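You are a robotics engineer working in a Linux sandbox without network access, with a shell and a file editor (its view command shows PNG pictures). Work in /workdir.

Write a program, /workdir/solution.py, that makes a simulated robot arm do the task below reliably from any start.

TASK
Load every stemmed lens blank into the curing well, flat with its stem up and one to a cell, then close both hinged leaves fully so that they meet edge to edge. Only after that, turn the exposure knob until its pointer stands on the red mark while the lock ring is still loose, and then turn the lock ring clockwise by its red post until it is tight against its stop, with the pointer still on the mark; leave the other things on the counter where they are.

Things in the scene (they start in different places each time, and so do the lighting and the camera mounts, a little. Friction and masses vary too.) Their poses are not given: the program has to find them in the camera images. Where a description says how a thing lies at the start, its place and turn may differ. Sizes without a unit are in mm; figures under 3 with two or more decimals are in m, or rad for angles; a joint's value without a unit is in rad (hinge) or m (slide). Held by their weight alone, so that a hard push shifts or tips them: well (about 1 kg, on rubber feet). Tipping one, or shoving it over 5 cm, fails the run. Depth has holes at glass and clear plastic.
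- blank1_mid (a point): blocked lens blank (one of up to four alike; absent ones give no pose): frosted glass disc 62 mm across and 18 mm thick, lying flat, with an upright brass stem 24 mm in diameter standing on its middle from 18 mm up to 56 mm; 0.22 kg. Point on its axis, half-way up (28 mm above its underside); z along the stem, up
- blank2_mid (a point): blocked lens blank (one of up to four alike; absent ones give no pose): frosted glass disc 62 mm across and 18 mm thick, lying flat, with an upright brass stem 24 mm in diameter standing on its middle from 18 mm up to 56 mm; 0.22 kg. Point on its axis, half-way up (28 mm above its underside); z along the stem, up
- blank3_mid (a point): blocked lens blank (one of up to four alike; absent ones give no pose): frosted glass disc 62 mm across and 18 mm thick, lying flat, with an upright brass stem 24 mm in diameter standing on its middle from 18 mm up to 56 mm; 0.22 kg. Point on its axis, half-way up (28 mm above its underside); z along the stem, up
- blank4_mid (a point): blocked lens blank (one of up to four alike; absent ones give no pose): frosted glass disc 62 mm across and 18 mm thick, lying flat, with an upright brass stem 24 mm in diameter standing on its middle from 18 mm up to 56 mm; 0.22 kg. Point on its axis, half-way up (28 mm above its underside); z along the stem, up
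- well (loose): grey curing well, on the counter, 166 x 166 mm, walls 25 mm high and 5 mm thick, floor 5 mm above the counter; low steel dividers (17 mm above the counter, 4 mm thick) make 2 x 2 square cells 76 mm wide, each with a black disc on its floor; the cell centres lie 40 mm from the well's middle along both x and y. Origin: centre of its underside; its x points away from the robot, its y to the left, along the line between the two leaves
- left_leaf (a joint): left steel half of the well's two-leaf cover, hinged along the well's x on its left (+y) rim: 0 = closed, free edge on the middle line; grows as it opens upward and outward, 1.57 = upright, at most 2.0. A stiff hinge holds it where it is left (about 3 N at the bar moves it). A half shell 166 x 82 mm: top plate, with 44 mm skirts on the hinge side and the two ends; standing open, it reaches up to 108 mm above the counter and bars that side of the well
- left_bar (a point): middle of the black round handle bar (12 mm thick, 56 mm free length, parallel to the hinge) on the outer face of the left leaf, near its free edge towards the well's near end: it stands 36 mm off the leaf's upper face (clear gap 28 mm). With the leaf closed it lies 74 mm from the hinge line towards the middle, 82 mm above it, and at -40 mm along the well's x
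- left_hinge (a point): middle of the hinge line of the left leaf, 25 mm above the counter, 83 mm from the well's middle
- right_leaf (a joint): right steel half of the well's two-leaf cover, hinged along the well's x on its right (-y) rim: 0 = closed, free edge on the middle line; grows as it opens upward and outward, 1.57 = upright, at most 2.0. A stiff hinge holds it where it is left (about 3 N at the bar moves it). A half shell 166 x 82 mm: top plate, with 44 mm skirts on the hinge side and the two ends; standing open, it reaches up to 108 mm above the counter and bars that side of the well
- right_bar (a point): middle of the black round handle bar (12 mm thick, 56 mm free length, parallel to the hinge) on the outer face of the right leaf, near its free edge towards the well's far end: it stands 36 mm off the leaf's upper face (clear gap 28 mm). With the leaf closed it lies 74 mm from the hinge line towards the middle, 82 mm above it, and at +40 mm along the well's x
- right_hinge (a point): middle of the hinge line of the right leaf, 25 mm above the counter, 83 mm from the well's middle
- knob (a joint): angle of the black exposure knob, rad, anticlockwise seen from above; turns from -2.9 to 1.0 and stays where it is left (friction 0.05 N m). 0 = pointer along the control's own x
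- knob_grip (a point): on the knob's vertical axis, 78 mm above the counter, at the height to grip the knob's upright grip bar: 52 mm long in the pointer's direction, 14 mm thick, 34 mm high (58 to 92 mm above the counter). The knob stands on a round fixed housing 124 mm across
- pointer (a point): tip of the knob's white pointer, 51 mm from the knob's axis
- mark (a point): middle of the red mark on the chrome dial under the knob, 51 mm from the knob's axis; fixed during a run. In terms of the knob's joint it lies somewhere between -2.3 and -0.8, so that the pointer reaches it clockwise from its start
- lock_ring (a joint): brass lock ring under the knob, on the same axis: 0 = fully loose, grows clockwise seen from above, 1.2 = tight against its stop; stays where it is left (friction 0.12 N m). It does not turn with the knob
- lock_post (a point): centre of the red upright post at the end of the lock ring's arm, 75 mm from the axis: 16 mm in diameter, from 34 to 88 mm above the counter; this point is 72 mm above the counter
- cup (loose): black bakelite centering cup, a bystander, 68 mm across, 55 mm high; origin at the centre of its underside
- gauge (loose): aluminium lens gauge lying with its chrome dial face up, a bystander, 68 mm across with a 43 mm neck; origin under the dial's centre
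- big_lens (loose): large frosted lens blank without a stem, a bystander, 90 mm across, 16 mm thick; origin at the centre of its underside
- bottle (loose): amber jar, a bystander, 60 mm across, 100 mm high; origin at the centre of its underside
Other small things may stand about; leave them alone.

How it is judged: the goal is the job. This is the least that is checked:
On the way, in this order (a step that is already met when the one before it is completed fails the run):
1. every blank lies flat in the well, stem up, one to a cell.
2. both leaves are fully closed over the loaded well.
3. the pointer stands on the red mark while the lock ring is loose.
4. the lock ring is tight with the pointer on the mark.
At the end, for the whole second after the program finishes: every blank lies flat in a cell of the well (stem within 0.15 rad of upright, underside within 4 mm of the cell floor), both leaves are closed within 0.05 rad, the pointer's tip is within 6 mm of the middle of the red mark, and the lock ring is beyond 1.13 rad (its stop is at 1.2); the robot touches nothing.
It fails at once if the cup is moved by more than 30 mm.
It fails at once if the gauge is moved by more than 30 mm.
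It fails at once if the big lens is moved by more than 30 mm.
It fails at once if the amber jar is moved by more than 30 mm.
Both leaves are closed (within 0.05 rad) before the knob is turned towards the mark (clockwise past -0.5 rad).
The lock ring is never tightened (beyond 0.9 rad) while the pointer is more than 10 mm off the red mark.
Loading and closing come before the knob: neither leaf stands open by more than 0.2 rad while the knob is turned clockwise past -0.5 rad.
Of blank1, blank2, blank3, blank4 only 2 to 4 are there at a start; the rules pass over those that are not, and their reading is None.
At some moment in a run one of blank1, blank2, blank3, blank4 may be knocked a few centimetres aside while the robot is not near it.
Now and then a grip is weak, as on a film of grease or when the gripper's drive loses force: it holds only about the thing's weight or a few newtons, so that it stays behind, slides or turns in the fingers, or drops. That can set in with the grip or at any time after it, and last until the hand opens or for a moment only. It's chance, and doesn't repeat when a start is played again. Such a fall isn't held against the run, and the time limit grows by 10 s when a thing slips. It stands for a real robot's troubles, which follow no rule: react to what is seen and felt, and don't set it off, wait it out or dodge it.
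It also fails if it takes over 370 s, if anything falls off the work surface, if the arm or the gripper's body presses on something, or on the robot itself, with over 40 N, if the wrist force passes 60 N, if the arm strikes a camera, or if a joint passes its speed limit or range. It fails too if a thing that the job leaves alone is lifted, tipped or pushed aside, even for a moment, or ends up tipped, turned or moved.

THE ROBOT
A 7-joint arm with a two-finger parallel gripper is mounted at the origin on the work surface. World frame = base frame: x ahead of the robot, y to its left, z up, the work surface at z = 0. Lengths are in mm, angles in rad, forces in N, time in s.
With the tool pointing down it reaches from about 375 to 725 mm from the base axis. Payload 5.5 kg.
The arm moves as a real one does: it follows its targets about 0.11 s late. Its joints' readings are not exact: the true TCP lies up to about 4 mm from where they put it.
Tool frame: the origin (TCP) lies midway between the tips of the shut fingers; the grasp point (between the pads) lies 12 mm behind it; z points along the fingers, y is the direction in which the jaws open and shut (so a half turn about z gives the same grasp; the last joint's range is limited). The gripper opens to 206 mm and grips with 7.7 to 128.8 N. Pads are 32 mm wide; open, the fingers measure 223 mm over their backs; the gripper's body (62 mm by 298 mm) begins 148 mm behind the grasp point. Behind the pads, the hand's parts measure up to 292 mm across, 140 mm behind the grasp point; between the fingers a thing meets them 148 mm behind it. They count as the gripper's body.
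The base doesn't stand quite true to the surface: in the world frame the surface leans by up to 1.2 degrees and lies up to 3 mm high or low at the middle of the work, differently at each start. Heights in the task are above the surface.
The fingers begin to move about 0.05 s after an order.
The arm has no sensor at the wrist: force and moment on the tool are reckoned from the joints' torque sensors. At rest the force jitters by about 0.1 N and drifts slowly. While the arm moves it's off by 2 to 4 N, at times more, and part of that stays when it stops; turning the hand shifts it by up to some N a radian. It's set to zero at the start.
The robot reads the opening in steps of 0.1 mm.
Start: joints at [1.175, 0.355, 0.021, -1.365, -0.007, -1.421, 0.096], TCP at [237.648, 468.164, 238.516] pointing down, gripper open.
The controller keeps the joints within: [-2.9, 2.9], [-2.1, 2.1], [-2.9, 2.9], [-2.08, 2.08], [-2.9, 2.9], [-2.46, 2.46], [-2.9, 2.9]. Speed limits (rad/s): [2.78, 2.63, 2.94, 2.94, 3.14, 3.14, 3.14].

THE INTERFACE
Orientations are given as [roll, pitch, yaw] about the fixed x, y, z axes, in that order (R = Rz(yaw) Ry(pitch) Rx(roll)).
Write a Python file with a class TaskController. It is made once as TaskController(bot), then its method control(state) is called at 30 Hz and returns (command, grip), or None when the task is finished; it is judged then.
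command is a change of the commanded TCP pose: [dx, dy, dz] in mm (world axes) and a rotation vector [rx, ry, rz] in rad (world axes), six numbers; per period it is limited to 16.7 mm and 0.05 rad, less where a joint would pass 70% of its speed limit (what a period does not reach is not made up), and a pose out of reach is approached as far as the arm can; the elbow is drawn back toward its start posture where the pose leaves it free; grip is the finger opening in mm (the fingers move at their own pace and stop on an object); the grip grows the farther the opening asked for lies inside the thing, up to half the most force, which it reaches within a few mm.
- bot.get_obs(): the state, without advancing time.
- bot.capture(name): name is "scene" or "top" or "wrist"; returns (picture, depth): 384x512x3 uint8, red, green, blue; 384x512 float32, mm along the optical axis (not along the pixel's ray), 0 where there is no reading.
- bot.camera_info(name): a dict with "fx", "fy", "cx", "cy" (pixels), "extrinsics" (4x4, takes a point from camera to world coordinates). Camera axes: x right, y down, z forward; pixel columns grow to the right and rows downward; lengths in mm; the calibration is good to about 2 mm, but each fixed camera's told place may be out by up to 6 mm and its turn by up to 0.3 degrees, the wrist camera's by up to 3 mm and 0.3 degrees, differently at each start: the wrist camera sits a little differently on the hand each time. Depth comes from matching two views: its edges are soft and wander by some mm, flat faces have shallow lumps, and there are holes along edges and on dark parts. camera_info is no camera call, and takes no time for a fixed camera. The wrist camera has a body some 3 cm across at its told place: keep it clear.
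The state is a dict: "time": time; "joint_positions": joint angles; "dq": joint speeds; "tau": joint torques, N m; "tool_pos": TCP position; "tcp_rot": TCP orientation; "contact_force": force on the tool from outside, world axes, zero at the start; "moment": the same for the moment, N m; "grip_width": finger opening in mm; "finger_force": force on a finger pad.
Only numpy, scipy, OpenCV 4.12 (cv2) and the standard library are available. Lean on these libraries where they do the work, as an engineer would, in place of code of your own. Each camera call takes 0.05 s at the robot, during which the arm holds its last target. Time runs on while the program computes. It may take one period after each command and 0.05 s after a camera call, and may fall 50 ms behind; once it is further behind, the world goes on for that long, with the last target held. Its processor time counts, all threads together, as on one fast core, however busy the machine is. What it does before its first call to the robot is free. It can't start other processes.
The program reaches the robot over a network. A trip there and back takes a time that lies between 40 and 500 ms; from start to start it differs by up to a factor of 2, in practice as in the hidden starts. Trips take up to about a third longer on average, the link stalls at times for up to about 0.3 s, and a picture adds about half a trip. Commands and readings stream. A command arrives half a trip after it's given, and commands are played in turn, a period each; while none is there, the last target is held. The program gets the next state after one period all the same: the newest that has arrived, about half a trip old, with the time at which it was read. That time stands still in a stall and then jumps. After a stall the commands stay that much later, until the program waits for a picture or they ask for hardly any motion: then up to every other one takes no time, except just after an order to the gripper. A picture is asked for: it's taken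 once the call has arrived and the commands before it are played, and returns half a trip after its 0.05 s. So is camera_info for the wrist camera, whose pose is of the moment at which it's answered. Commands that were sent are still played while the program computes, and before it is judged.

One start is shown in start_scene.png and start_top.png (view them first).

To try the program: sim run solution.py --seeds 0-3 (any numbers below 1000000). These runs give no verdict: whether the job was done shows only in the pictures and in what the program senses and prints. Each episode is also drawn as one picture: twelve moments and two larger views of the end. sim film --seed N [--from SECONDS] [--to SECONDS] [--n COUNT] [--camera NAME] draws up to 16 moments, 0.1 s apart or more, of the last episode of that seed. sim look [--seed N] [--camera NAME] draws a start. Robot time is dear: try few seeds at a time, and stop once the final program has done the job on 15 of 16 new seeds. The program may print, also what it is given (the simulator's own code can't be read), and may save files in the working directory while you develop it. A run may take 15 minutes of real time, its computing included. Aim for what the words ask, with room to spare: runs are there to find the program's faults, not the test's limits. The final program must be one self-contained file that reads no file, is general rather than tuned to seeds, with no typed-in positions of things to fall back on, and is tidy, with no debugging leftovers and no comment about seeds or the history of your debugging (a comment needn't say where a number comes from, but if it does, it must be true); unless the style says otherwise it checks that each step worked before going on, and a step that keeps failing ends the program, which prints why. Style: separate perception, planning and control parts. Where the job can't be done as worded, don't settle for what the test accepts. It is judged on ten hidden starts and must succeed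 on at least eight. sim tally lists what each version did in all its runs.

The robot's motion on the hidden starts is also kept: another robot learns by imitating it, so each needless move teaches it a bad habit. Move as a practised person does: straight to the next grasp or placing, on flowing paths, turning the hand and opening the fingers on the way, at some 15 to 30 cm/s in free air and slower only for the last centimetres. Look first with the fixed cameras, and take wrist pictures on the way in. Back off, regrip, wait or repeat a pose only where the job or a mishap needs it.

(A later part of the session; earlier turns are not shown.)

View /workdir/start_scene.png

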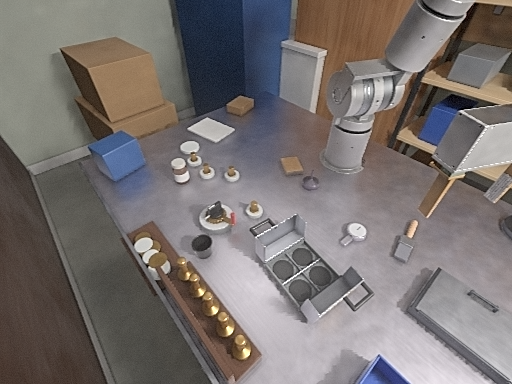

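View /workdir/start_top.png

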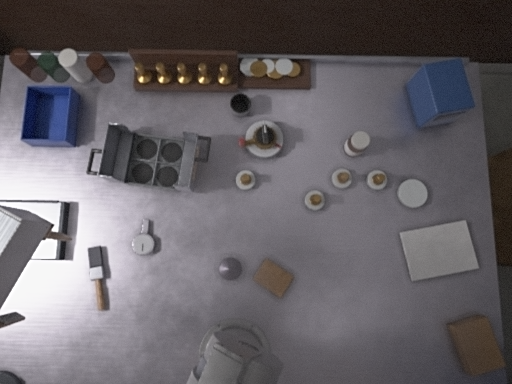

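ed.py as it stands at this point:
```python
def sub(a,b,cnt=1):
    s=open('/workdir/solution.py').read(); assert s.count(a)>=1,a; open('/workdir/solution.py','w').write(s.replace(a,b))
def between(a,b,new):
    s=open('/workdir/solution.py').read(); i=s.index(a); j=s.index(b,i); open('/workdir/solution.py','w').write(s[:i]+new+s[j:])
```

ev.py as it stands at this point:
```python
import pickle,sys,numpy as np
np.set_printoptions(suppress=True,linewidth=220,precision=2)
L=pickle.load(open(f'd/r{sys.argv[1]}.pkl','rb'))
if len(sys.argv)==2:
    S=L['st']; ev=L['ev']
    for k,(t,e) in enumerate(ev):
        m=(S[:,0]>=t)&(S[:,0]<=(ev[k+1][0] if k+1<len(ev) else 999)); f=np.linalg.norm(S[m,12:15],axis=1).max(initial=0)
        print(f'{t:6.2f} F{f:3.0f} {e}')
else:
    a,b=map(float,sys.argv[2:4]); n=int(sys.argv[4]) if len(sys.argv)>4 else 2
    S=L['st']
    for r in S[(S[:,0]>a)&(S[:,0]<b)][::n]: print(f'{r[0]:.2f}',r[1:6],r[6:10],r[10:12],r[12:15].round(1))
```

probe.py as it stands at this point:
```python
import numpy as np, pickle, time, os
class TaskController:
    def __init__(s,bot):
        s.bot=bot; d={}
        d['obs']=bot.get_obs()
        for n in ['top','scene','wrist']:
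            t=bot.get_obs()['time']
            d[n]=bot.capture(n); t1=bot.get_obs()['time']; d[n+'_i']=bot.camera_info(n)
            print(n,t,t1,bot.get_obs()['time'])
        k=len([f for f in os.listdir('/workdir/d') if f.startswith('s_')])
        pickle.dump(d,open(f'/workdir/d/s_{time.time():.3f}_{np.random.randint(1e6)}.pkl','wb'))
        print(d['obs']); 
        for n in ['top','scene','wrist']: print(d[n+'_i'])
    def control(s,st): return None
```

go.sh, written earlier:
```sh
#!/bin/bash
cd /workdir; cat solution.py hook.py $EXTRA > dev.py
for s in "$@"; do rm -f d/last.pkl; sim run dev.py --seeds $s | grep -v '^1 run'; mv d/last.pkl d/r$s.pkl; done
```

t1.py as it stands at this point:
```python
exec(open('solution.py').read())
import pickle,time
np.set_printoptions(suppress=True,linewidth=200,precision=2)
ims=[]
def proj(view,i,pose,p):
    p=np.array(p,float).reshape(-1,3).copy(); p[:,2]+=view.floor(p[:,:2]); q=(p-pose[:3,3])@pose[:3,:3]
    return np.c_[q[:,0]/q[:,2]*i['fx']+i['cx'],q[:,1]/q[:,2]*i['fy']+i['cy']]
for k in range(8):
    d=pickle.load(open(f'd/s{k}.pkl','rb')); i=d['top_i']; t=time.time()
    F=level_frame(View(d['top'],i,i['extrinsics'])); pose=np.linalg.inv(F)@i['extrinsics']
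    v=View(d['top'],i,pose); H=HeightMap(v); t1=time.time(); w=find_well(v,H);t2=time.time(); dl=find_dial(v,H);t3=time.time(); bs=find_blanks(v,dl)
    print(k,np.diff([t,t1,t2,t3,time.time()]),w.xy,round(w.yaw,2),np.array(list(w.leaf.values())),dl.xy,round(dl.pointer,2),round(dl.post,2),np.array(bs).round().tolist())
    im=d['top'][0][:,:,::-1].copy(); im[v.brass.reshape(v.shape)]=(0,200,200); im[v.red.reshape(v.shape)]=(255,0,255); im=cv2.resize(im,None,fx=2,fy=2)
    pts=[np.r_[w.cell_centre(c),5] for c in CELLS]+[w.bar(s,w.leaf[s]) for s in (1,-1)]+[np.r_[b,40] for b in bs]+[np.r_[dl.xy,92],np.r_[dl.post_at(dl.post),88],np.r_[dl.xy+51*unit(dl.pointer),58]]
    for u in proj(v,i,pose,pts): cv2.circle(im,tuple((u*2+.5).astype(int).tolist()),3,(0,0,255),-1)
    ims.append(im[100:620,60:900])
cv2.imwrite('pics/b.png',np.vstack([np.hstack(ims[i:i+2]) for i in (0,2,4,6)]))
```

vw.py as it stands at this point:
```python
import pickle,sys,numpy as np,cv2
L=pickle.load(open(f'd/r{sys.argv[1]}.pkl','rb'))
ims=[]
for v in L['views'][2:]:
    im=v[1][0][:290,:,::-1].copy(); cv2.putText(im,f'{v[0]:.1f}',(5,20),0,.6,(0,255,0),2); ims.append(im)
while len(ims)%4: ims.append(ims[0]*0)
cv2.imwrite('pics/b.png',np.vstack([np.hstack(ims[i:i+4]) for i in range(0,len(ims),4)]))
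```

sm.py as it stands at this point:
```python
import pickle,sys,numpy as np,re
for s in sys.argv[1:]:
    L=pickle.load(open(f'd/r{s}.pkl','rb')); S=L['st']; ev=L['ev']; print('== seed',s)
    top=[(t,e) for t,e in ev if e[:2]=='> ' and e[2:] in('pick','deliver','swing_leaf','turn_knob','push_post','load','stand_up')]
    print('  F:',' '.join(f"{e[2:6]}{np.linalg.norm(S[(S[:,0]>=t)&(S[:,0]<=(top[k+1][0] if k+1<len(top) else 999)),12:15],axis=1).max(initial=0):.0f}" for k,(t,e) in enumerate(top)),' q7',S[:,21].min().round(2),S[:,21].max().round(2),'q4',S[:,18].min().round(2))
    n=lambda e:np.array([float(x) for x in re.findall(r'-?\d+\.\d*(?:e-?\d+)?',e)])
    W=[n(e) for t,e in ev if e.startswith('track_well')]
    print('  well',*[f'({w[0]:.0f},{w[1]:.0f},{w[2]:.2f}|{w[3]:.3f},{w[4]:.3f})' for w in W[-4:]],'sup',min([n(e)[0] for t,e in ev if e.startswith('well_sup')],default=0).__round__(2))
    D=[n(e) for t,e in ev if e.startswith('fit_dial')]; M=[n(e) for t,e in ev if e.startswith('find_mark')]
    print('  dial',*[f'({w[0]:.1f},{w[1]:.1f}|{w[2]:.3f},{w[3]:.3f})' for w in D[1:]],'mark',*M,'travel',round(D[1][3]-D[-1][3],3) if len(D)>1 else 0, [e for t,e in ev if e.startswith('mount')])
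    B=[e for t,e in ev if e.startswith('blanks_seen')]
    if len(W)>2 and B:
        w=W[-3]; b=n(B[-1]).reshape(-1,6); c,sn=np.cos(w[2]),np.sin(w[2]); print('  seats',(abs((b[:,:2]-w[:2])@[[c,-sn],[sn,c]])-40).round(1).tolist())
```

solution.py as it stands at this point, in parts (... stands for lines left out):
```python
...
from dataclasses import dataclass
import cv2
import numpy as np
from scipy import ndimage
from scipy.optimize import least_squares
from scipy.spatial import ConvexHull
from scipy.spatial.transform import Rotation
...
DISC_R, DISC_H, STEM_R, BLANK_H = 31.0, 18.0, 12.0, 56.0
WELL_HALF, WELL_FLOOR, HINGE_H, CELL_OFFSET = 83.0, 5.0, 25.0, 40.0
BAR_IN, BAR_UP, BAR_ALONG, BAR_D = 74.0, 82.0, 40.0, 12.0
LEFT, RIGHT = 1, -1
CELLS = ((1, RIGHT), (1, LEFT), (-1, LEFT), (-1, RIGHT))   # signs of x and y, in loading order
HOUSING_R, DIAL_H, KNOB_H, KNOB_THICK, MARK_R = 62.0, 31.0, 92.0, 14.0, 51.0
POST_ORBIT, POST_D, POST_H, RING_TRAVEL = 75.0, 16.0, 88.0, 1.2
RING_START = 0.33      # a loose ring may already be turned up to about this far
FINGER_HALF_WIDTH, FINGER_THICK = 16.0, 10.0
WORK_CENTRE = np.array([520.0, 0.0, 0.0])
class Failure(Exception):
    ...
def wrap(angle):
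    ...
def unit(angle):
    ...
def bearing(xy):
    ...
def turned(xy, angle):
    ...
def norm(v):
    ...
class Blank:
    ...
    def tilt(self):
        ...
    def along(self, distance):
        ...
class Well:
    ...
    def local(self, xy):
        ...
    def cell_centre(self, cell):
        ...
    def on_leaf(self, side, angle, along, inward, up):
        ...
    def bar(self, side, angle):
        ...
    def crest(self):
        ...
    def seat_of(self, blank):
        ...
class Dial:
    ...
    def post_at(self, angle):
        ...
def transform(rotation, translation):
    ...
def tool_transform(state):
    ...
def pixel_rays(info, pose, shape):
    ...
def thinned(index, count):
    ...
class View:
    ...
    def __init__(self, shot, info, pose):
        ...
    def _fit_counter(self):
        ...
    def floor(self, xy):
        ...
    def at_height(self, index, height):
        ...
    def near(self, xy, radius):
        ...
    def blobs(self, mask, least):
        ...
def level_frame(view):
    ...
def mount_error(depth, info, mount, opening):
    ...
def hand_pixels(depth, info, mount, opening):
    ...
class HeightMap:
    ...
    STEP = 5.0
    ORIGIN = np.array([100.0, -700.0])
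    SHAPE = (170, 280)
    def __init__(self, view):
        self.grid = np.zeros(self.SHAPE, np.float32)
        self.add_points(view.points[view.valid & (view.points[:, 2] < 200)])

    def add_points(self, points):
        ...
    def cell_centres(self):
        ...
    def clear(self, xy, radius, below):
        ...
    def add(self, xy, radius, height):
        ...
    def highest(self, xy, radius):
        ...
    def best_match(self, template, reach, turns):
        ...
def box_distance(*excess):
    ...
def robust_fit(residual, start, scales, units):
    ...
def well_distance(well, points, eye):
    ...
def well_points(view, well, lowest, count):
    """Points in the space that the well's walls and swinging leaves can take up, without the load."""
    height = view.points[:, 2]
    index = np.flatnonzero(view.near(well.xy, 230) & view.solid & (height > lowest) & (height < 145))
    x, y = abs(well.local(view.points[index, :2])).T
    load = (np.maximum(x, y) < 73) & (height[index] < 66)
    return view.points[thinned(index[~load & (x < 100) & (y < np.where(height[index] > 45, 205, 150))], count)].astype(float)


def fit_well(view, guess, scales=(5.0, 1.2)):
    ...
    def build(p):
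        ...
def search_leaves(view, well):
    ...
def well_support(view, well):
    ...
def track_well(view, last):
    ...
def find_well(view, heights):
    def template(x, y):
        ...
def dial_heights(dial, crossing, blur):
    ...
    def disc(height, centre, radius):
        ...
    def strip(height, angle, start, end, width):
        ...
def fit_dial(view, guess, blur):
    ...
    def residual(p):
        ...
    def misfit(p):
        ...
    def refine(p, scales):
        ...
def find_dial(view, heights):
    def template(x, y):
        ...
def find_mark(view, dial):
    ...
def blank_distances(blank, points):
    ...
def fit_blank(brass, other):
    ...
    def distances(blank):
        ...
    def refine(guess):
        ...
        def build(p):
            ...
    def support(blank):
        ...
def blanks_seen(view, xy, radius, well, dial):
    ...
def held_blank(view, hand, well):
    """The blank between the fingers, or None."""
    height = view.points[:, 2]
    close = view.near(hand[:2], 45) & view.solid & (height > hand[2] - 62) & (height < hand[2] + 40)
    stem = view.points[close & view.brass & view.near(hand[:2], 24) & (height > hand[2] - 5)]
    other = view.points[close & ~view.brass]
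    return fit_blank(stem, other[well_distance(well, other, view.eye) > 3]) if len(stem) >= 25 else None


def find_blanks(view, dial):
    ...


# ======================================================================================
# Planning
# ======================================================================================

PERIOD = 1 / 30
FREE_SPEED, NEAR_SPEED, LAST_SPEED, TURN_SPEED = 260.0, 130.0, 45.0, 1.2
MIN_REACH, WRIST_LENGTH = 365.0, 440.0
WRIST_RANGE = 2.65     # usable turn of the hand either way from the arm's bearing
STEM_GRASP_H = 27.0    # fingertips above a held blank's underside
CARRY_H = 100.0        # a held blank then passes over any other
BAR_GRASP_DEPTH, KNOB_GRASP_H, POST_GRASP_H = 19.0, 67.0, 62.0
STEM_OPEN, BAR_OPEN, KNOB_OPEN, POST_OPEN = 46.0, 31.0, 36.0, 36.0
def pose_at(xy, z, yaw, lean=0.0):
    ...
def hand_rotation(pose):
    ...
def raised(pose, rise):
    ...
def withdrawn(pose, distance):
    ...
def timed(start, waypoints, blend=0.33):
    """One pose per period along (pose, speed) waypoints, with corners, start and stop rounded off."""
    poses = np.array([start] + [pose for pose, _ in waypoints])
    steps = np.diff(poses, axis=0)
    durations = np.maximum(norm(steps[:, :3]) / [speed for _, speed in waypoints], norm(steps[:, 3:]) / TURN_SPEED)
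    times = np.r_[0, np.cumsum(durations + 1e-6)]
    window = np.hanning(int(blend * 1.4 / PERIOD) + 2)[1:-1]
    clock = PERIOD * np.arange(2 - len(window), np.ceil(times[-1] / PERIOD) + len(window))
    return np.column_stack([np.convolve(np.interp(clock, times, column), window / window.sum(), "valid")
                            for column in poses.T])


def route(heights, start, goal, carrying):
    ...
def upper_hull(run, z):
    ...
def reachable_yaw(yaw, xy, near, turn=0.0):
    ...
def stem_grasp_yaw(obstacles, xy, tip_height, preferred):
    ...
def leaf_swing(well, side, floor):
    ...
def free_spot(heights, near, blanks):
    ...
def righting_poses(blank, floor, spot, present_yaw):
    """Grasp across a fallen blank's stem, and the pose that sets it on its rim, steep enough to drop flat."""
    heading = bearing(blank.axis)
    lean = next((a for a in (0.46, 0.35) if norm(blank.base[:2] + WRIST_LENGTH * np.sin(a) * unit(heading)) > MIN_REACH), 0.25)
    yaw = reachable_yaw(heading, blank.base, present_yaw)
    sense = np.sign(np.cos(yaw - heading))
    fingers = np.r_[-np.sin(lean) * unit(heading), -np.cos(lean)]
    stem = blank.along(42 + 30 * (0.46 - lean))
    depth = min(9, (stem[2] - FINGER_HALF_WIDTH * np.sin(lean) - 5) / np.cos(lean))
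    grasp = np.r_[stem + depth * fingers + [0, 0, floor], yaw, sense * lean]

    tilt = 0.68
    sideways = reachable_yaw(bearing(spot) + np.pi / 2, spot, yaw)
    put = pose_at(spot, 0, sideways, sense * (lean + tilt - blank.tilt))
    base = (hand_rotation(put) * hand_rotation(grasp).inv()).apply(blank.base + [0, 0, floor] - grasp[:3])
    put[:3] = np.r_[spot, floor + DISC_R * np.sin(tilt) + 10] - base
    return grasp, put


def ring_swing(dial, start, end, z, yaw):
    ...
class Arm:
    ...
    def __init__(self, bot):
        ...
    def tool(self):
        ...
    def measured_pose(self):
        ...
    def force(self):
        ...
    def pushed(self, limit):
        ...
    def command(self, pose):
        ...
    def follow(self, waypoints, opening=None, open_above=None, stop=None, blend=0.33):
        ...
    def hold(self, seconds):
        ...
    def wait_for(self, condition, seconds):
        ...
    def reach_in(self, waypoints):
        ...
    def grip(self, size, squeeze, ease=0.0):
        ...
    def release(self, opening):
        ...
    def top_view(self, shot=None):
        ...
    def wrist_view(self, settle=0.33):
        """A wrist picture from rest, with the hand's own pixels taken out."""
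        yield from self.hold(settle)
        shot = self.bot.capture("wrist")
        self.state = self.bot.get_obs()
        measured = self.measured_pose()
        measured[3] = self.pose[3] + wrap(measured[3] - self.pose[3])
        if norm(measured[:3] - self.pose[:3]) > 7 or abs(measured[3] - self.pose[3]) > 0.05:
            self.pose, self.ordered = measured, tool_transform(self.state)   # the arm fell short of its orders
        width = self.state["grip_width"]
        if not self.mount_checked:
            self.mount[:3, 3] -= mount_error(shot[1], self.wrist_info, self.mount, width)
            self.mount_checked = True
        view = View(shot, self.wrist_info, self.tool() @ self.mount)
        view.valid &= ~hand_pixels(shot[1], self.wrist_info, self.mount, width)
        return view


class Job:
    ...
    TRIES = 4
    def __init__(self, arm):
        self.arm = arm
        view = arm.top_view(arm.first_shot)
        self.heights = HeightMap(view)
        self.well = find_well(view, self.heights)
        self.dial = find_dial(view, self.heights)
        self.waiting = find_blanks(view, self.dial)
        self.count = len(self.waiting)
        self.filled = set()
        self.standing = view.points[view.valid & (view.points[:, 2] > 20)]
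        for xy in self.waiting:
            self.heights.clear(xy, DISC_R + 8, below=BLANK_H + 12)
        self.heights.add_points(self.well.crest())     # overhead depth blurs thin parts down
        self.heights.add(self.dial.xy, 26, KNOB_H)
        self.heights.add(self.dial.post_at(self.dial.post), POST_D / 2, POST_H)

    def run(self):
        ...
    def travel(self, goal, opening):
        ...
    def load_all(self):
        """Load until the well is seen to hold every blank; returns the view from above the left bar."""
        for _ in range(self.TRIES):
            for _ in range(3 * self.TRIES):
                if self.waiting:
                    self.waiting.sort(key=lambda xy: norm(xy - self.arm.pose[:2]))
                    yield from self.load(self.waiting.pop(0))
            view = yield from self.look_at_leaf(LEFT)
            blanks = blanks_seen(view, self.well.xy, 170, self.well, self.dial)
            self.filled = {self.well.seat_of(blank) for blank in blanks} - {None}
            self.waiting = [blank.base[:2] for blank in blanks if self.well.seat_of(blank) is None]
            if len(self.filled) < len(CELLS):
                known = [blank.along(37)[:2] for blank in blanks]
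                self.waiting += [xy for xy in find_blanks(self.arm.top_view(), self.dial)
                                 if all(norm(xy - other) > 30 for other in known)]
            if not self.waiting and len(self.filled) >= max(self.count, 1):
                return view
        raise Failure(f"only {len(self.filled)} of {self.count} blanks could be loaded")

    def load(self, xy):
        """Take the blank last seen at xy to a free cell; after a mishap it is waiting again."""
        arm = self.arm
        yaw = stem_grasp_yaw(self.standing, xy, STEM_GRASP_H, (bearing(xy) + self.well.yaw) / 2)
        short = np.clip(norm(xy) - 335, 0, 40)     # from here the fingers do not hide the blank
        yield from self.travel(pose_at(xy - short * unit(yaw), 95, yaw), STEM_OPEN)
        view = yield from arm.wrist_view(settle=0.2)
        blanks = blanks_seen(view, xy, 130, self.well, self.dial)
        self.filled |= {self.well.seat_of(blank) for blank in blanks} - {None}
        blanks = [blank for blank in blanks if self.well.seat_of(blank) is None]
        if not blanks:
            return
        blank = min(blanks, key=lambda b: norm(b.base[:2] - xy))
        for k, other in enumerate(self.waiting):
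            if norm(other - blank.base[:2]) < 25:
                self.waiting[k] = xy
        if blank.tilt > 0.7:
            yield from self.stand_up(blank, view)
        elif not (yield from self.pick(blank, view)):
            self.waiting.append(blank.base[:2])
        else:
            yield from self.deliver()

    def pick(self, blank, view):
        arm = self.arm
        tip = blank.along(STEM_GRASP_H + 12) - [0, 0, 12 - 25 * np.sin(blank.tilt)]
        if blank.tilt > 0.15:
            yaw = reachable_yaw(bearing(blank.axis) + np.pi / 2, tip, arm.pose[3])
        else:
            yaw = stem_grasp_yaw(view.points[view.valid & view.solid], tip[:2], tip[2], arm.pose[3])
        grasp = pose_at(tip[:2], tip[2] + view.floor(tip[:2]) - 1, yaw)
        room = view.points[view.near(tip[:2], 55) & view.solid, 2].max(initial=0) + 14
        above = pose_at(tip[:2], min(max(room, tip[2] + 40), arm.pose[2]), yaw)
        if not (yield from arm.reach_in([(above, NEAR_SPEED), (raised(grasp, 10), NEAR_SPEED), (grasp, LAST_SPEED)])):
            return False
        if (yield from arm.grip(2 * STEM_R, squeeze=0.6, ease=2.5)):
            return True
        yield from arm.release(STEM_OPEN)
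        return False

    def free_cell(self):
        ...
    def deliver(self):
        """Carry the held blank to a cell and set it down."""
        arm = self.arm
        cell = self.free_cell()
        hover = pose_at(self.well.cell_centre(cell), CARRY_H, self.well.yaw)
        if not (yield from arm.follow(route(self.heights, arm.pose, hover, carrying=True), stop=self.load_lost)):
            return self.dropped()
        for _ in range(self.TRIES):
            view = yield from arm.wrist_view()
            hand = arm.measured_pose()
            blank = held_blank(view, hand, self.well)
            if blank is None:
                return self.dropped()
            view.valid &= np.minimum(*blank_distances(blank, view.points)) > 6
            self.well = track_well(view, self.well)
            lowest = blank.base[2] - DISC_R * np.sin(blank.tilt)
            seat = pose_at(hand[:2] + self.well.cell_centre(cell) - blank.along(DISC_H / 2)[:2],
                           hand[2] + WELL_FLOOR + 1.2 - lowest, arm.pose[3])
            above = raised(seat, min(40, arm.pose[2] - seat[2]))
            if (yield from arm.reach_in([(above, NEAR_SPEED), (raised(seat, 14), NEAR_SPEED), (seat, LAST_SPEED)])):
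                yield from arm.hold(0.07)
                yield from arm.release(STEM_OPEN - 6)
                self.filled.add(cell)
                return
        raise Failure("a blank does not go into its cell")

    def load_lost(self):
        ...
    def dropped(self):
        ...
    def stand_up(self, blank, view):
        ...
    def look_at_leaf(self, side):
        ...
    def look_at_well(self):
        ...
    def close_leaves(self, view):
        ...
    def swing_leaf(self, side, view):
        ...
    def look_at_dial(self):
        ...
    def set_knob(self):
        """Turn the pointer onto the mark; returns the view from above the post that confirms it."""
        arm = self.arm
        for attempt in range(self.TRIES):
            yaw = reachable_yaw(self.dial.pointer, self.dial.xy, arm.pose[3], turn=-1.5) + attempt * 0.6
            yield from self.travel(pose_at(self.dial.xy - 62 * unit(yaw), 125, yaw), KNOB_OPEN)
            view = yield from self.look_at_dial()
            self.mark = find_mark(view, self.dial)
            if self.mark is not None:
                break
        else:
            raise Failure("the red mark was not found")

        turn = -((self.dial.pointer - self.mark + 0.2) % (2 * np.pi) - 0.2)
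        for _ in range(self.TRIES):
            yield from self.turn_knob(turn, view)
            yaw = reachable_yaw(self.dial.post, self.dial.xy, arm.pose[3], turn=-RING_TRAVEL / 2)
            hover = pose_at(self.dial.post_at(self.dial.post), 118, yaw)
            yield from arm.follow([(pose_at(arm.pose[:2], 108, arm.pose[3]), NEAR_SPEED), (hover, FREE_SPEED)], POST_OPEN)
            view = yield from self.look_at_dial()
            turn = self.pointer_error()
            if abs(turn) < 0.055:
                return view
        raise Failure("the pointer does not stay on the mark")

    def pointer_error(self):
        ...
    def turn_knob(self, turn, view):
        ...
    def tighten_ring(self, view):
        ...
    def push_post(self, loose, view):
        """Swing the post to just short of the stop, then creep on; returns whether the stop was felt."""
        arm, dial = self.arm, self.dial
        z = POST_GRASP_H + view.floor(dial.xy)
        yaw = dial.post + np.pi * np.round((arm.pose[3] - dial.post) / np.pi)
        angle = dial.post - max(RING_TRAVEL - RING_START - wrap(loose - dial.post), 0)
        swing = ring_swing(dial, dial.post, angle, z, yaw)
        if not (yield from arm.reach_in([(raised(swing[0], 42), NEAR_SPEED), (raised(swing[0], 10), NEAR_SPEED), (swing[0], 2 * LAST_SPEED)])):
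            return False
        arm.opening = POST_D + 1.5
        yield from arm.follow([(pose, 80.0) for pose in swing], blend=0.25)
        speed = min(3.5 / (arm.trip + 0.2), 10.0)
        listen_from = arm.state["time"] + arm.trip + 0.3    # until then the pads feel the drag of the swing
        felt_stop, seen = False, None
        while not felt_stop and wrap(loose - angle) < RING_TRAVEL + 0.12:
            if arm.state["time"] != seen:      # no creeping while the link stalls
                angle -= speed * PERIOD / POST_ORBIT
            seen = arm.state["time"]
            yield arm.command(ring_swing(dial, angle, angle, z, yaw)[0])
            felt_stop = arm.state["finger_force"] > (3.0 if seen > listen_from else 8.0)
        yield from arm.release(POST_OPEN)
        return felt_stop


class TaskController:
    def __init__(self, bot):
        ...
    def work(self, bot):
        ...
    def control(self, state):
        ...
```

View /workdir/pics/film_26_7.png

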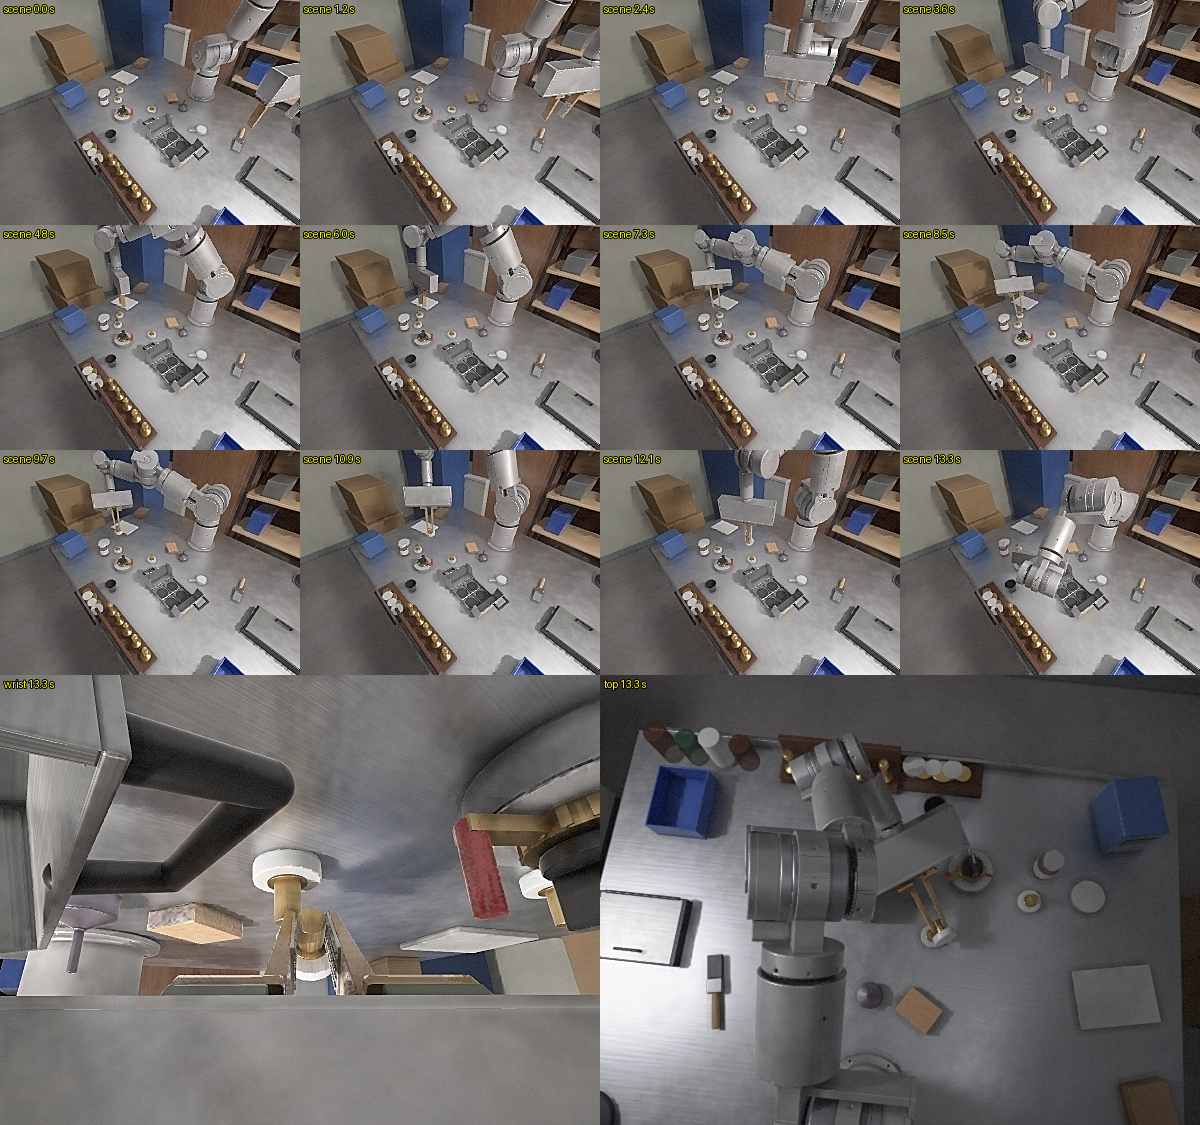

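```bash
cd /workdir; python3 - <<'E'
from ed import *
sub("norm(steps[:, 3:]) / TURN_SPEED","norm(steps[:, 3:] / [TURN_SPEED, LEAN_SPEED])")
sub("FREE_SPEED, NEAR_SPEED, LAST_SPEED, TURN_SPEED = 260.0, 130.0, 45.0, 1.2","FREE_SPEED, NEAR_SPEED, LAST_SPEED = 260.0, 130.0, 45.0\nTURN_SPEED, LEAN_SPEED = 1.2, 0.6")
sub("tilt = 0.68","tilt = 0.78")
E
EXTRA=x_lie.py ./go.sh 3; python3 ev.py 3 | grep -v -e view -e support -e reach_in | cut -c1-200
```

```text
seed 3: ran (77.01 s, 0.84 s of it while the program computed)
  peaks (forces smoothed over 0.04 s; joint_speed as a share of its limit): {'wrist_N': 4.79, 'joint_speed': 0.7}
  printed:
    filled 1 38.1
    filled 2 75.5667
    done
    trip 0.14 loads 4 swings 0 turns 0 pushes 0 false []
seed 3 drawn, picture: /workdir/pics/film_27_3.png
  0.00 F  0 fit_dial -> Dial(xy=([ 611.34, -244.92]), pointer=(0.3172924852493213), post=(2.1768494742168167))
  0.00 F  4 find_blanks -> [([ 360.75, -349.05], dtype=float32), ([ 505.33, -351.98], dtype=float32)]
  4.81 F  0 mount_error -> [ 0.66 -0.01  0.  ]
  4.81 F  3 blanks_seen -> [Blank(base=([ 356.31, -348.03,   -0.05]), axis=([-0.01, -0.01,  1.  ]))]
  8.25 F  3 > grip
  8.72 F  7 < grip True
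 13.85 F  6 > release
 17.28 F  5 > load
 18.40 F  0 blanks_seen -> [Blank(base=([ 423.5 , -140.03,   35.  ]), axis=([ 0.73,  0.51, -0.45]))]
 18.40 F  4 > stand_up
 22.21 F  1 > grip
 22.64 F  7 < grip True
 27.60 F  4 > release
 29.94 F  3 > load
 32.01 F  0 blanks_seen -> [Blank(base=([ 418.81, -138.5 ,   -0.01]), axis=([-0., -0.,  1.]))]
 32.01 F  0 > pick
 33.31 F  4 > grip
 33.74 F  2 < grip True
 33.74 F  2 < pick True
 33.74 F  8 > deliver
 36.64 F  0 held_blank -> Blank(base=([571.42, 208.78,  76.19]), axis=([-0.01,  0.  ,  1.  ]))
 36.64 F  0 track_well -> Well(xy=([610.47, 172.1 ]), yaw=(0.027417299914327814), leaf={1: (1.806646492127673), -1: (1.696519596620822)})
 37.93 F  5 > release
 41.65 F  4 blanks_seen -> [Blank(base=([ 500.41, -349.35,   -0.1 ]), axis=([-0.01, -0.  ,  1.  ]))]
 45.12 F  5 > grip
 45.52 F  9 < grip True
 50.61 F  4 > release
 54.38 F  4 > load
 55.48 F  0 blanks_seen -> [Blank(base=([ 442.55, -108.9 ,   34.7 ]), axis=([-0.24, -0.87, -0.44]))]
 55.48 F  3 > stand_up
 59.79 F  2 > grip
 60.23 F  6 < grip True
 65.12 F  5 > release
 67.46 F  4 > load
 69.53 F  0 blanks_seen -> [Blank(base=([ 442.03, -111.46,   -0.21]), axis=([-0.01, -0.01,  1.  ]))]
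 69.53 F  0 > pick
 70.89 F  4 > grip
 71.33 F  4 < grip True
 71.33 F  4 < pick True
 71.33 F  8 > deliver
 74.02 F  0 held_blank -> Blank(base=([573.37, 133.49,  76.96]), axis=([0.01, 0.01, 1.  ]))
 74.02 F  0 track_well -> Well(xy=([610.59, 173.25]), yaw=(0.025554422029486632), leaf={1: (1.8066669653902079), -1: (1.6977203418331421)})
 75.40 F  4 > release
```

```bash
cd /workdir; python3 - <<'E'
from ed import *
sub("self.add_points(view.points[view.valid & (view.points[:, 2] < 200)])","height = view.points[:, 2]\n        self.add_points(view.points[view.valid & (height < np.where(view.solid, 200, 60))])")
sub("view.points[view.valid & (view.points[:, 2] > 20)]","view.points[view.solid & (view.points[:, 2] > 20)]")
sub("12 - 25 * np.sin(blank.tilt)]\n        if blank.tilt > 0.15:\n            yaw = reachable_yaw(bearing(blank.axis) + np.pi / 2, tip, arm.pose[3])","12 - 10 * np.sin(blank.tilt)]\n        if blank.tilt > 0.08:      # close across the tilt, so as not to lever the blank against its support\n            yaw = reachable_yaw(bearing(blank.axis), tip, arm.pose[3])")
sub("blank.along(DISC_H / 2)[:2]","blank.along(3)[:2]")
sub('''            blank = held_blank(view, hand, self.well)
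            if blank is None:
                return self.dropped()
''','''            if self.load_lost():
                return self.dropped()
            as_grasped = Blank(hand[:3] - [0, 0, STEM_GRASP_H + view.floor(hand[:2])], np.array([0.0, 0.0, 1.0]))
            blank = held_blank(view, hand, self.well) or as_grasped
''')
sub('''        self.state = self.bot.get_obs()
        measured =''','''        self.state = self.bot.get_obs()
        yield from self.wait_for(lambda: norm(self.state["dq"]) < 0.06, 0.5)    # a stalled link gives an old state
        measured =''')
sub('''        turn = -((self.dial.pointer - self.mark + 0.2) % (2 * np.pi) - 0.2)
        for _ in range(self.TRIES):
            yield from self.turn_knob(turn, view)''','''        for _ in range(self.TRIES):
            yield from self.turn_knob(self.pointer_error(), view)''')
sub('''            turn = self.pointer_error()
            if abs(turn) < 0.055:''','''            if abs(self.pointer_error()) < 0.055:''')
between("        felt_stop, seen = False, None","        yield from arm.release(POST_OPEN)",'''        felt_stop, seen, blocked = False, None, arm.pushed(25)
        while not felt_stop and wrap(loose - angle) < RING_TRAVEL + 0.12:
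            if blocked() or (seen or 0) > listen_from and arm.state["grip_width"] > arm.opening + 2:
                break                          # the hand is caught, or its fingers give way
            if arm.state["time"] != seen:      # no creeping while the link stalls
                angle -= speed * PERIOD / POST_ORBIT
            seen = arm.state["time"]
            yield arm.command(ring_swing(dial, angle, angle, z, yaw)[0])
            felt_stop = arm.state["finger_force"] > (3.0 if arm.state["time"] > listen_from else 8.0)
''')
sub("felt_stop, seen, blocked = False, None,","felt_stop, seen, blocked = False, 0.0,")
sub("blocked() or (seen or 0) > listen_from and arm.state[\"grip_width\"] > arm.opening + 2:","blocked() or (seen > listen_from and arm.state[\"grip_width\"] > arm.opening + 2):")
sub("        self.filled = set()\n","        self.filled = set()\n        self.mark = None\n")
sub('''            if len(self.filled) < len(CELLS):
                known = [blank.along(37)[:2] for blank in blanks]
''','''            if len(self.filled) < len(CELLS):
                known = [blank.along(37)[:2] for blank in blanks]
                known += self.bare if len(self.filled) >= self.count else []
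''')
sub('''        if not blanks:
            return
''','''        if not blanks:
            self.bare.append(xy)
            return
''')
sub("        self.mark = None\n","        self.bare = []      # places where a close look showed no blank\n        self.mark = None\n")
E
for i in $(seq 100 129); do sim run probe.py --seeds $i >/dev/null; mv d/s_*.pkl d/s$i.pkl; done
cat > t7.py <<'E'
exec(open('solution.py').read())
import pickle,glob
np.set_printoptions(suppress=True,linewidth=200,precision=2)
bm=HeightMap.best_match; SC=[]
def f(s,*a):
    r=bm(s,*a); SC.append(round(float(r[0]),2)); return r
HeightMap.best_match=f
ims=[]
def proj(view,i,pose,p):
    p=np.array(p,float).reshape(-1,3).copy(); p[:,2]+=view.floor(p[:,:2]); q=(p-pose[:3,3])@pose[:3,:3]
    return np.c_[q[:,0]/q[:,2]*i['fx']+i['cx'],q[:,1]/q[:,2]*i['fy']+i['cy']]
for k in range(100,130):
    d=pickle.load(open(f'd/s{k}.pkl','rb')); i=d['top_i']; SC.clear()
    F=level_frame(View(d['top'],i,i['extrinsics'])); pose=np.linalg.inv(F)@i['extrinsics']
    v=View(d['top'],i,pose); H=HeightMap(v); w=find_well(v,H); dl=find_dial(v,H); bs=find_blanks(v,dl)
    print(k,SC,w.xy.round(),round(w.yaw,2),np.array(list(w.leaf.values())),dl.xy.round(),round(dl.pointer,2),round(dl.post,2),len(bs),[int((v.brass&v.near(b,25)).sum()) for b in bs], 'reach',norm(w.bar(1,w.leaf[1])[:2]).round(),norm(w.bar(-1,0)[:2]).round(),norm(w.cell_centre((1,1))).round(),'post-bar',norm(dl.post_at(dl.post)-w.bar(-1,w.leaf[-1])[:2]).round())
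    im=d['top'][0][:,:,::-1].copy()
    pts=[np.r_[w.cell_centre(c),5] for c in CELLS]+[w.bar(s,w.leaf[s]) for s in (1,-1)]+[np.r_[b,40] for b in bs]+[np.r_[dl.post_at(dl.post),88],np.r_[dl.xy+51*unit(dl.pointer),58]]
    for u in proj(v,i,pose,pts): cv2.circle(im,tuple((u).round().astype(int).tolist()),2,(0,255,0),-1)
    ims.append(im[70:300,50:450])
cv2.imwrite('pics/b.png',np.vstack([np.hstack(ims[i:i+5]) for i in range(0,30,5)]))
E
python3 t7.py
```

View /workdir/pics/b.png

```text
100 [0.91, 0.96] [589. 112.] -0.17 [1.8  1.77] [ 575. -251.] 0.64 2.45 2 [91, 91] reach 652.0 635.0 652.0 post-bar 156.0
101 [0.84, 0.98] [580. 264.] 0.03 [1.66 1.76] [534. -68.] 0.37 1.82 4 [89, 80, 85, 88] reach 689.0 671.0 690.0 post-bar 139.0
102 [0.91, 0.96] [556. 165.] -0.06 [1.72 1.78] [ 529. -339.] 0.52 2.17 4 [102, 101, 93, 91] reach 629.0 614.0 631.0 post-bar 279.0
103 [0.86, 0.95] [573. 165.] 0.13 [1.7  1.68] [ 550. -264.] -0.44 1.6 3 [111, 103, 94] reach 610.0 635.0 643.0 post-bar 208.0
104 [0.88, 0.97] [579. 135.] -0.14 [1.74 1.67] [ 540. -228.] 0.25 2.02 3 [111, 104, 99] reach 646.0 629.0 647.0 post-bar 149.0
105 [0.91, 0.97] [492. 150.] 0.01 [1.78 1.75] [ 496. -136.] -2.27 2.42 2 [95, 93] reach 558.0 550.0 565.0 post-bar 110.0
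106 [0.78, 0.97] [675. 121.] -0.02 [1.61 1.71] [ 542. -277.] 0.32 2.1 4 [97, 84, 85, 81] reach 700.0 723.0 733.0 post-bar 261.0
107 [0.82, 0.97] [508. 187.] 0.08 [1.75 1.74] [ 523. -360.] 0.76 2.54 3 [97, 85, 84] reach 579.0 577.0 591.0 post-bar 346.0
108 [0.89, 0.97] [667. 116.] -0.05 [1.65 1.83] [ 602. -263.] 0.79 2.76 4 [125, 117, 106, 103] reach 698.0 714.0 725.0 post-bar 236.0
109 [0.89, 0.96] [649.  79.] -0.05 [1.84 1.67] [ 514. -319.] 0.32 2.15 2 [83, 86] reach 672.0 691.0 701.0 post-bar 262.0
110 [0.9, 0.97] [618. 141.] 0.01 [1.89 1.77] [ 618. -184.] 0.41 1.7 2 [92, 87] reach 661.0 671.0 682.0 post-bar 89.0
111 [0.89, 0.97] [633. 182.] 0.06 [1.69 1.8 ] [ 643. -211.] 0.81 2.33 2 [104, 100] reach 681.0 696.0 707.0 post-bar 186.0
112 [0.91, 0.98] [504. 210.] -0.16 [1.8  1.71] [ 562. -119.] 0.18 1.69 4 [101, 98, 100, 90] reach 631.0 576.0 601.0 post-bar 85.0
113 [0.91, 0.97] [493.  95.] 0.04 [1.69 1.73] [ 590. -187.] -0.57 1.3 2 [90, 89] reach 520.0 540.0 549.0 post-bar 79.0
114 [0.87, 0.97] [610. 240.] 0.07 [1.77 1.82] [ 605. -167.] 0.29 2.15 2 [103, 81] reach 696.0 691.0 706.0 post-bar 194.0
115 [0.9, 0.96] [546. 192.] 0.12 [1.82 1.82] [ 647. -163.] 0.55 2.2 3 [115, 108, 107] reach 607.0 616.0 627.0 post-bar 120.0
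116 [0.88, 0.97] [636. 148.] 0.16 [1.82 1.77] [ 639. -135.] -0.05 1.83 4 [83, 75, 62, 46] reach 651.0 692.0 696.0 post-bar 94.0
117 [0.89, 0.96] [622. 230.] -0.05 [1.78 1.74] [ 644. -165.] 0.71 2.42 3 [113, 109, 93] reach 720.0 697.0 716.0 post-bar 181.0
118 [0.82, 0.97] [675.  97.] -0.11 [1.88 1.73] [ 512. -254.] 0.0 2.13 4 [103, 96, 84, 84] reach 714.0 719.0 731.0 post-bar 249.0
119 [0.89, 0.95] [560. 183.] -0.12 [1.74 1.6 ] [ 636. -170.] -3.14 1.88 2 [89, 88] reach 652.0 622.0 642.0 post-bar 116.0
120 [0.89, 0.96] [601. 175.] 0.05 [1.87 1.7 ] [ 634. -148.] 0.23 2.08 3 [99, 95, 92] reach 656.0 663.0 674.0 post-bar 101.0
121 [0.88, 0.97] [531. 261.] 0.03 [1.89 1.76] [561. -82.] 0.35 2.29 4 [79, 79, 73, 71] reach 658.0 625.0 645.0 post-bar 128.0
122 [0.88, 0.97] [589.  93.] -0.1 [1.82 1.72] [ 617. -212.] 0.3 2.09 3 [76, 70, 67] reach 632.0 633.0 646.0 post-bar 69.0
123 [0.9, 0.97] [490. 141.] -0.12 [1.7  1.76] [ 619. -171.] 0.01 2.17 3 [101, 100, 96] reach 569.0 543.0 562.0 post-bar 98.0
124 [0.87, 0.97] [514. 183.] 0.09 [1.76 1.88] [ 658. -159.] 0.26 2.46 2 [83, 85] reach 581.0 583.0 596.0 post-bar 119.0
125 [0.91, 0.97] [525.  60.] -0.11 [1.81 1.78] [ 612. -261.] 0.39 2.14 2 [84, 84] reach 560.0 565.0 577.0 post-bar 80.0
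126 [0.86, 0.98] [559. 168.] 0.17 [1.72 1.77] [ 554. -176.] 0.2 2.12 4 [93, 91, 85, 78] reach 593.0 622.0 629.0 post-bar 158.0
127 [0.89, 0.98] [578. 177.] 0.14 [1.81 1.76] [ 569. -120.] 1.08 2.6 2 [91, 77] reach 621.0 642.0 651.0 post-bar 164.0
128 [0.89, 0.96] [495. 254.] -0.04 [1.76 1.82] [ 543. -107.] 0.36 2.13 4 [113, 111, 106, 101] reach 633.0 587.0 611.0 post-bar 118.0
129 [0.89, 0.97] [497. 250.] 0.14 [1.71 1.83] [ 645. -100.] 0.23 2.33 4 [89, 92, 88, 81] reach 600.0 591.0 607.0 post-bar 127.0
```

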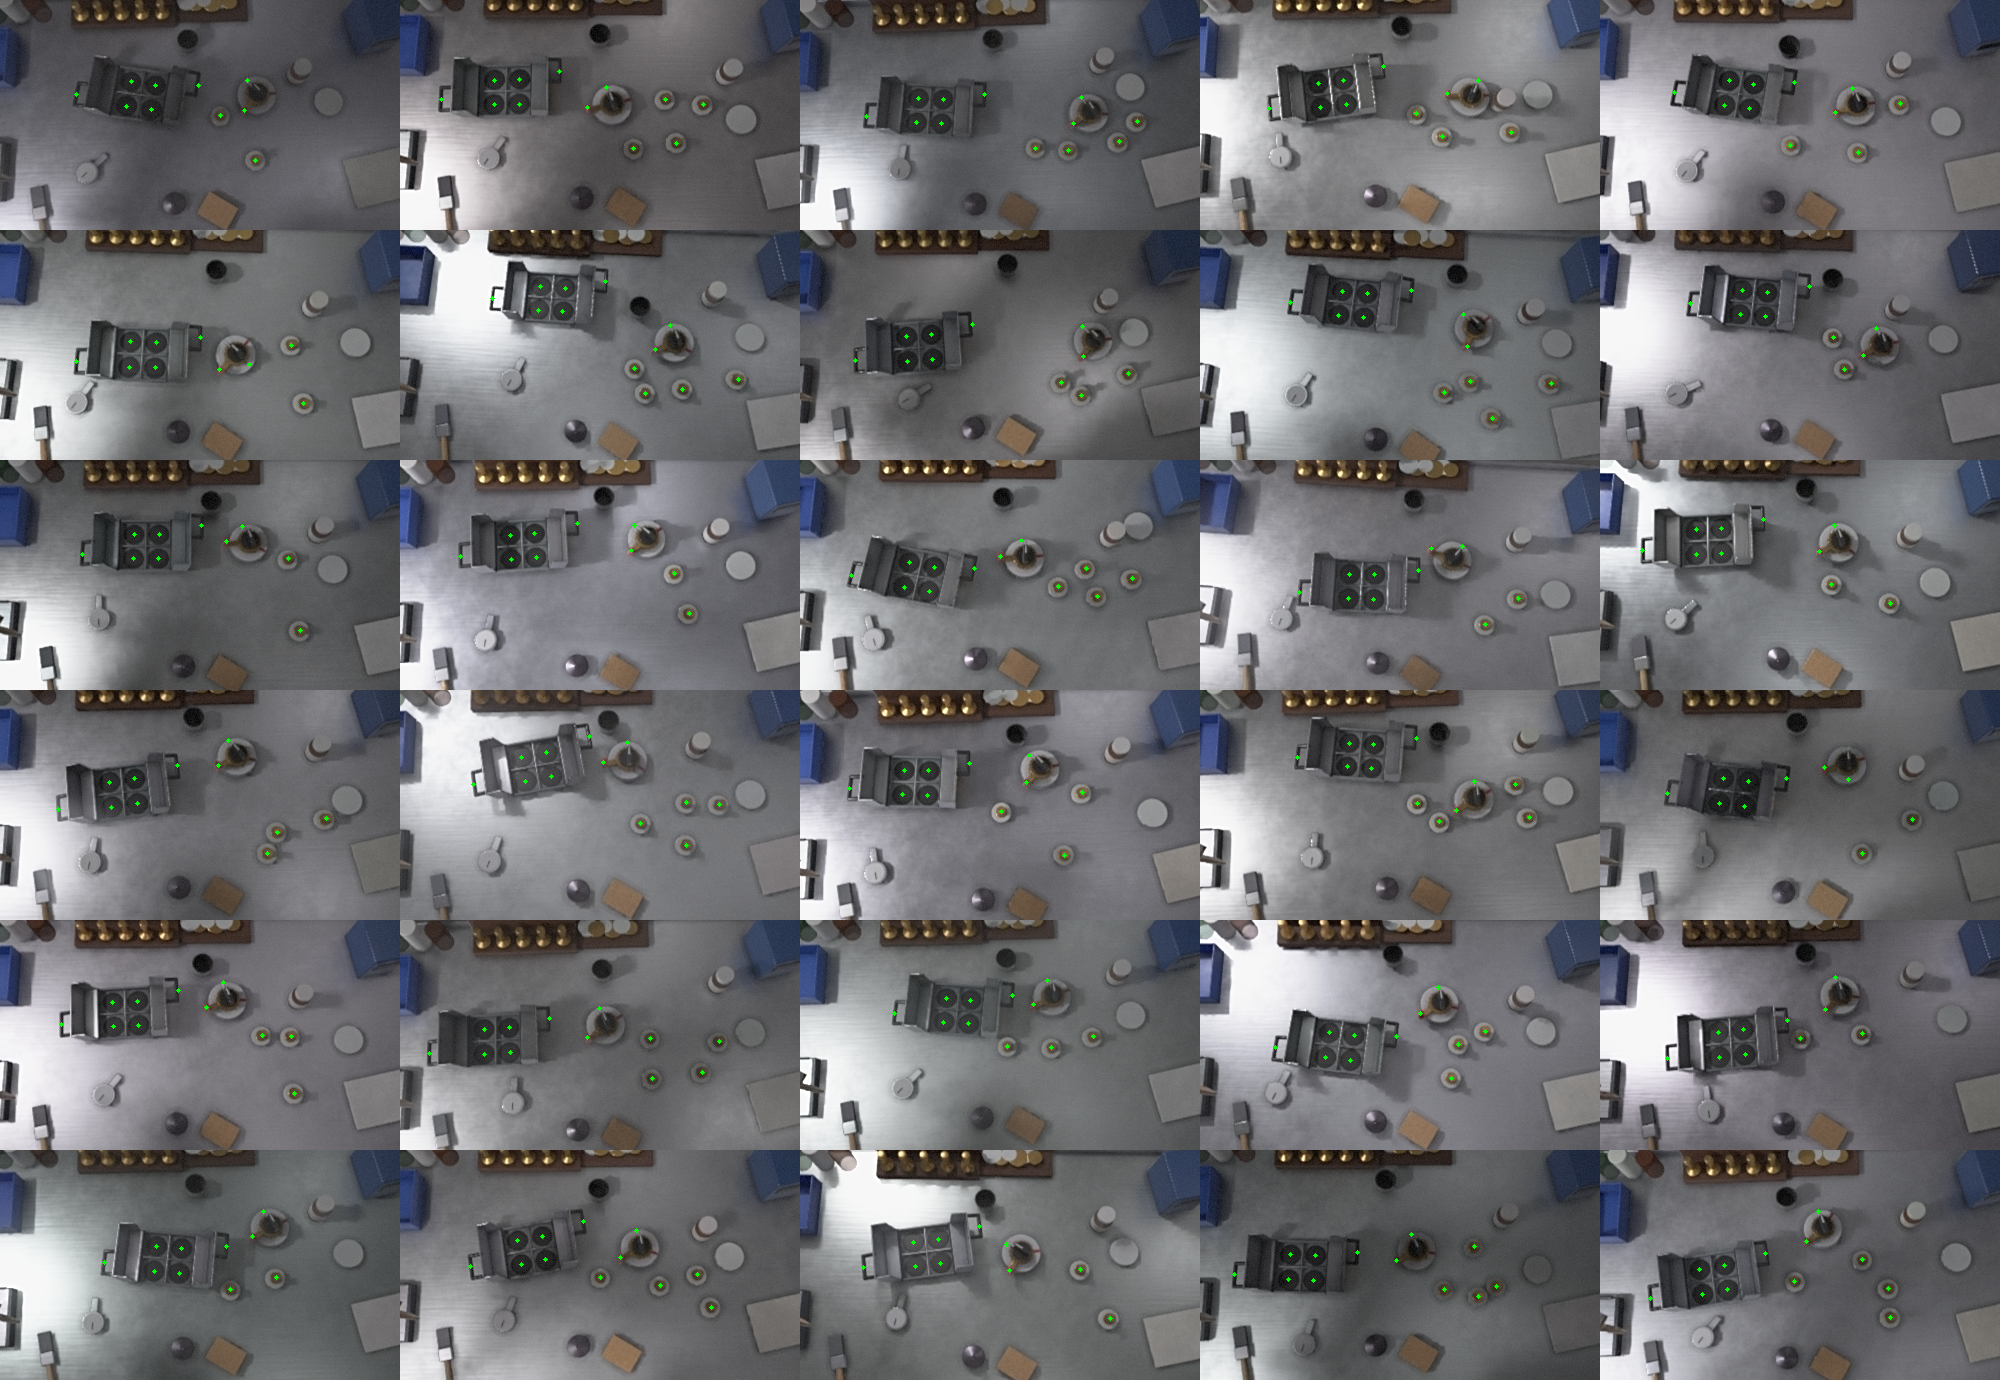

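```bash
cd /workdir; cat > t8.py <<'E'
exec(open('solution.py').read())
import pickle,glob
np.set_printoptions(suppress=True,linewidth=200,precision=2)
for k in [*range(8),*range(100,130)]:
    d=pickle.load(open(f'd/s{k}.pkl','rb')); i=d['top_i']
    F=level_frame(View(d['top'],i,i['extrinsics'])); pose=np.linalg.inv(F)@i['extrinsics']
    v=View(d['top'],i,pose); H=HeightMap(v); w=find_well(v,H); dl=find_dial(v,H); bs=find_blanks(v,dl)
    a=min(norm(w.crest()[:,:2]-b).min() for b in bs); p=min(norm(dl.post_at(dl.post)-b) for b in bs)
    if a<70 or p<70: print(k,round(a),round(p),end=' | ')
print()
for s in (0,1,2,4,5,6,7,8,9):
    L=pickle.load(open(f'd/r{s}.pkl','rb'))
    t,shot,i,pose,*_=L['views'][1]; v=View(shot,i,pose); dl=find_dial(v,HeightMap(v)); out=[]
    for t,shot,i,pose,st,M,F in L['views'][-3:]:
        v=View(shot,i,pose); v.valid&=~hand_pixels(shot[1],i,M,st['grip_width']); dl=fit_dial(v,dl,2.)
        index=thinned(np.flatnonzero(v.near(dl.xy,92)&(v.points[:,2]<100)),3000); cr={h:v.at_height(index,h) for h in (15,DIAL_H,46,58,75,POST_H,KNOB_H)}
        m=[np.minimum(abs(dial_heights(Dial(dl.xy,dl.pointer+a,dl.post),cr,2.)-v.points[index,2]),25).sum() for a in (0,np.pi)]; out.append(round(m[1]-m[0]))
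        if len(out)==1: out.append(('markpx',int((v.red&v.near(dl.xy,62)).sum())))
    print(s,out)
E
python3 t8.py
```

```text
4 158 67 | 6 43 97 | 100 84 68 | 109 119 61 | 118 85 52 | 122 39 137 | 124 34 110 | 125 54 140 | 
0 [664, ('markpx', 92), 601, 578]
1 [700, ('markpx', 101), 612, 585]
2 [540, ('markpx', 83), 673, 457]
4 [632, ('markpx', 76), 684, 623]
5 [568, ('markpx', 101), 615, 612]
6 [458, ('markpx', 107), 552, 665]
7 [580, ('markpx', 97), 685, 648]
8 [679, ('markpx', 100), 650, 685]
9 [686, ('markpx', 58), 577, 567]
```

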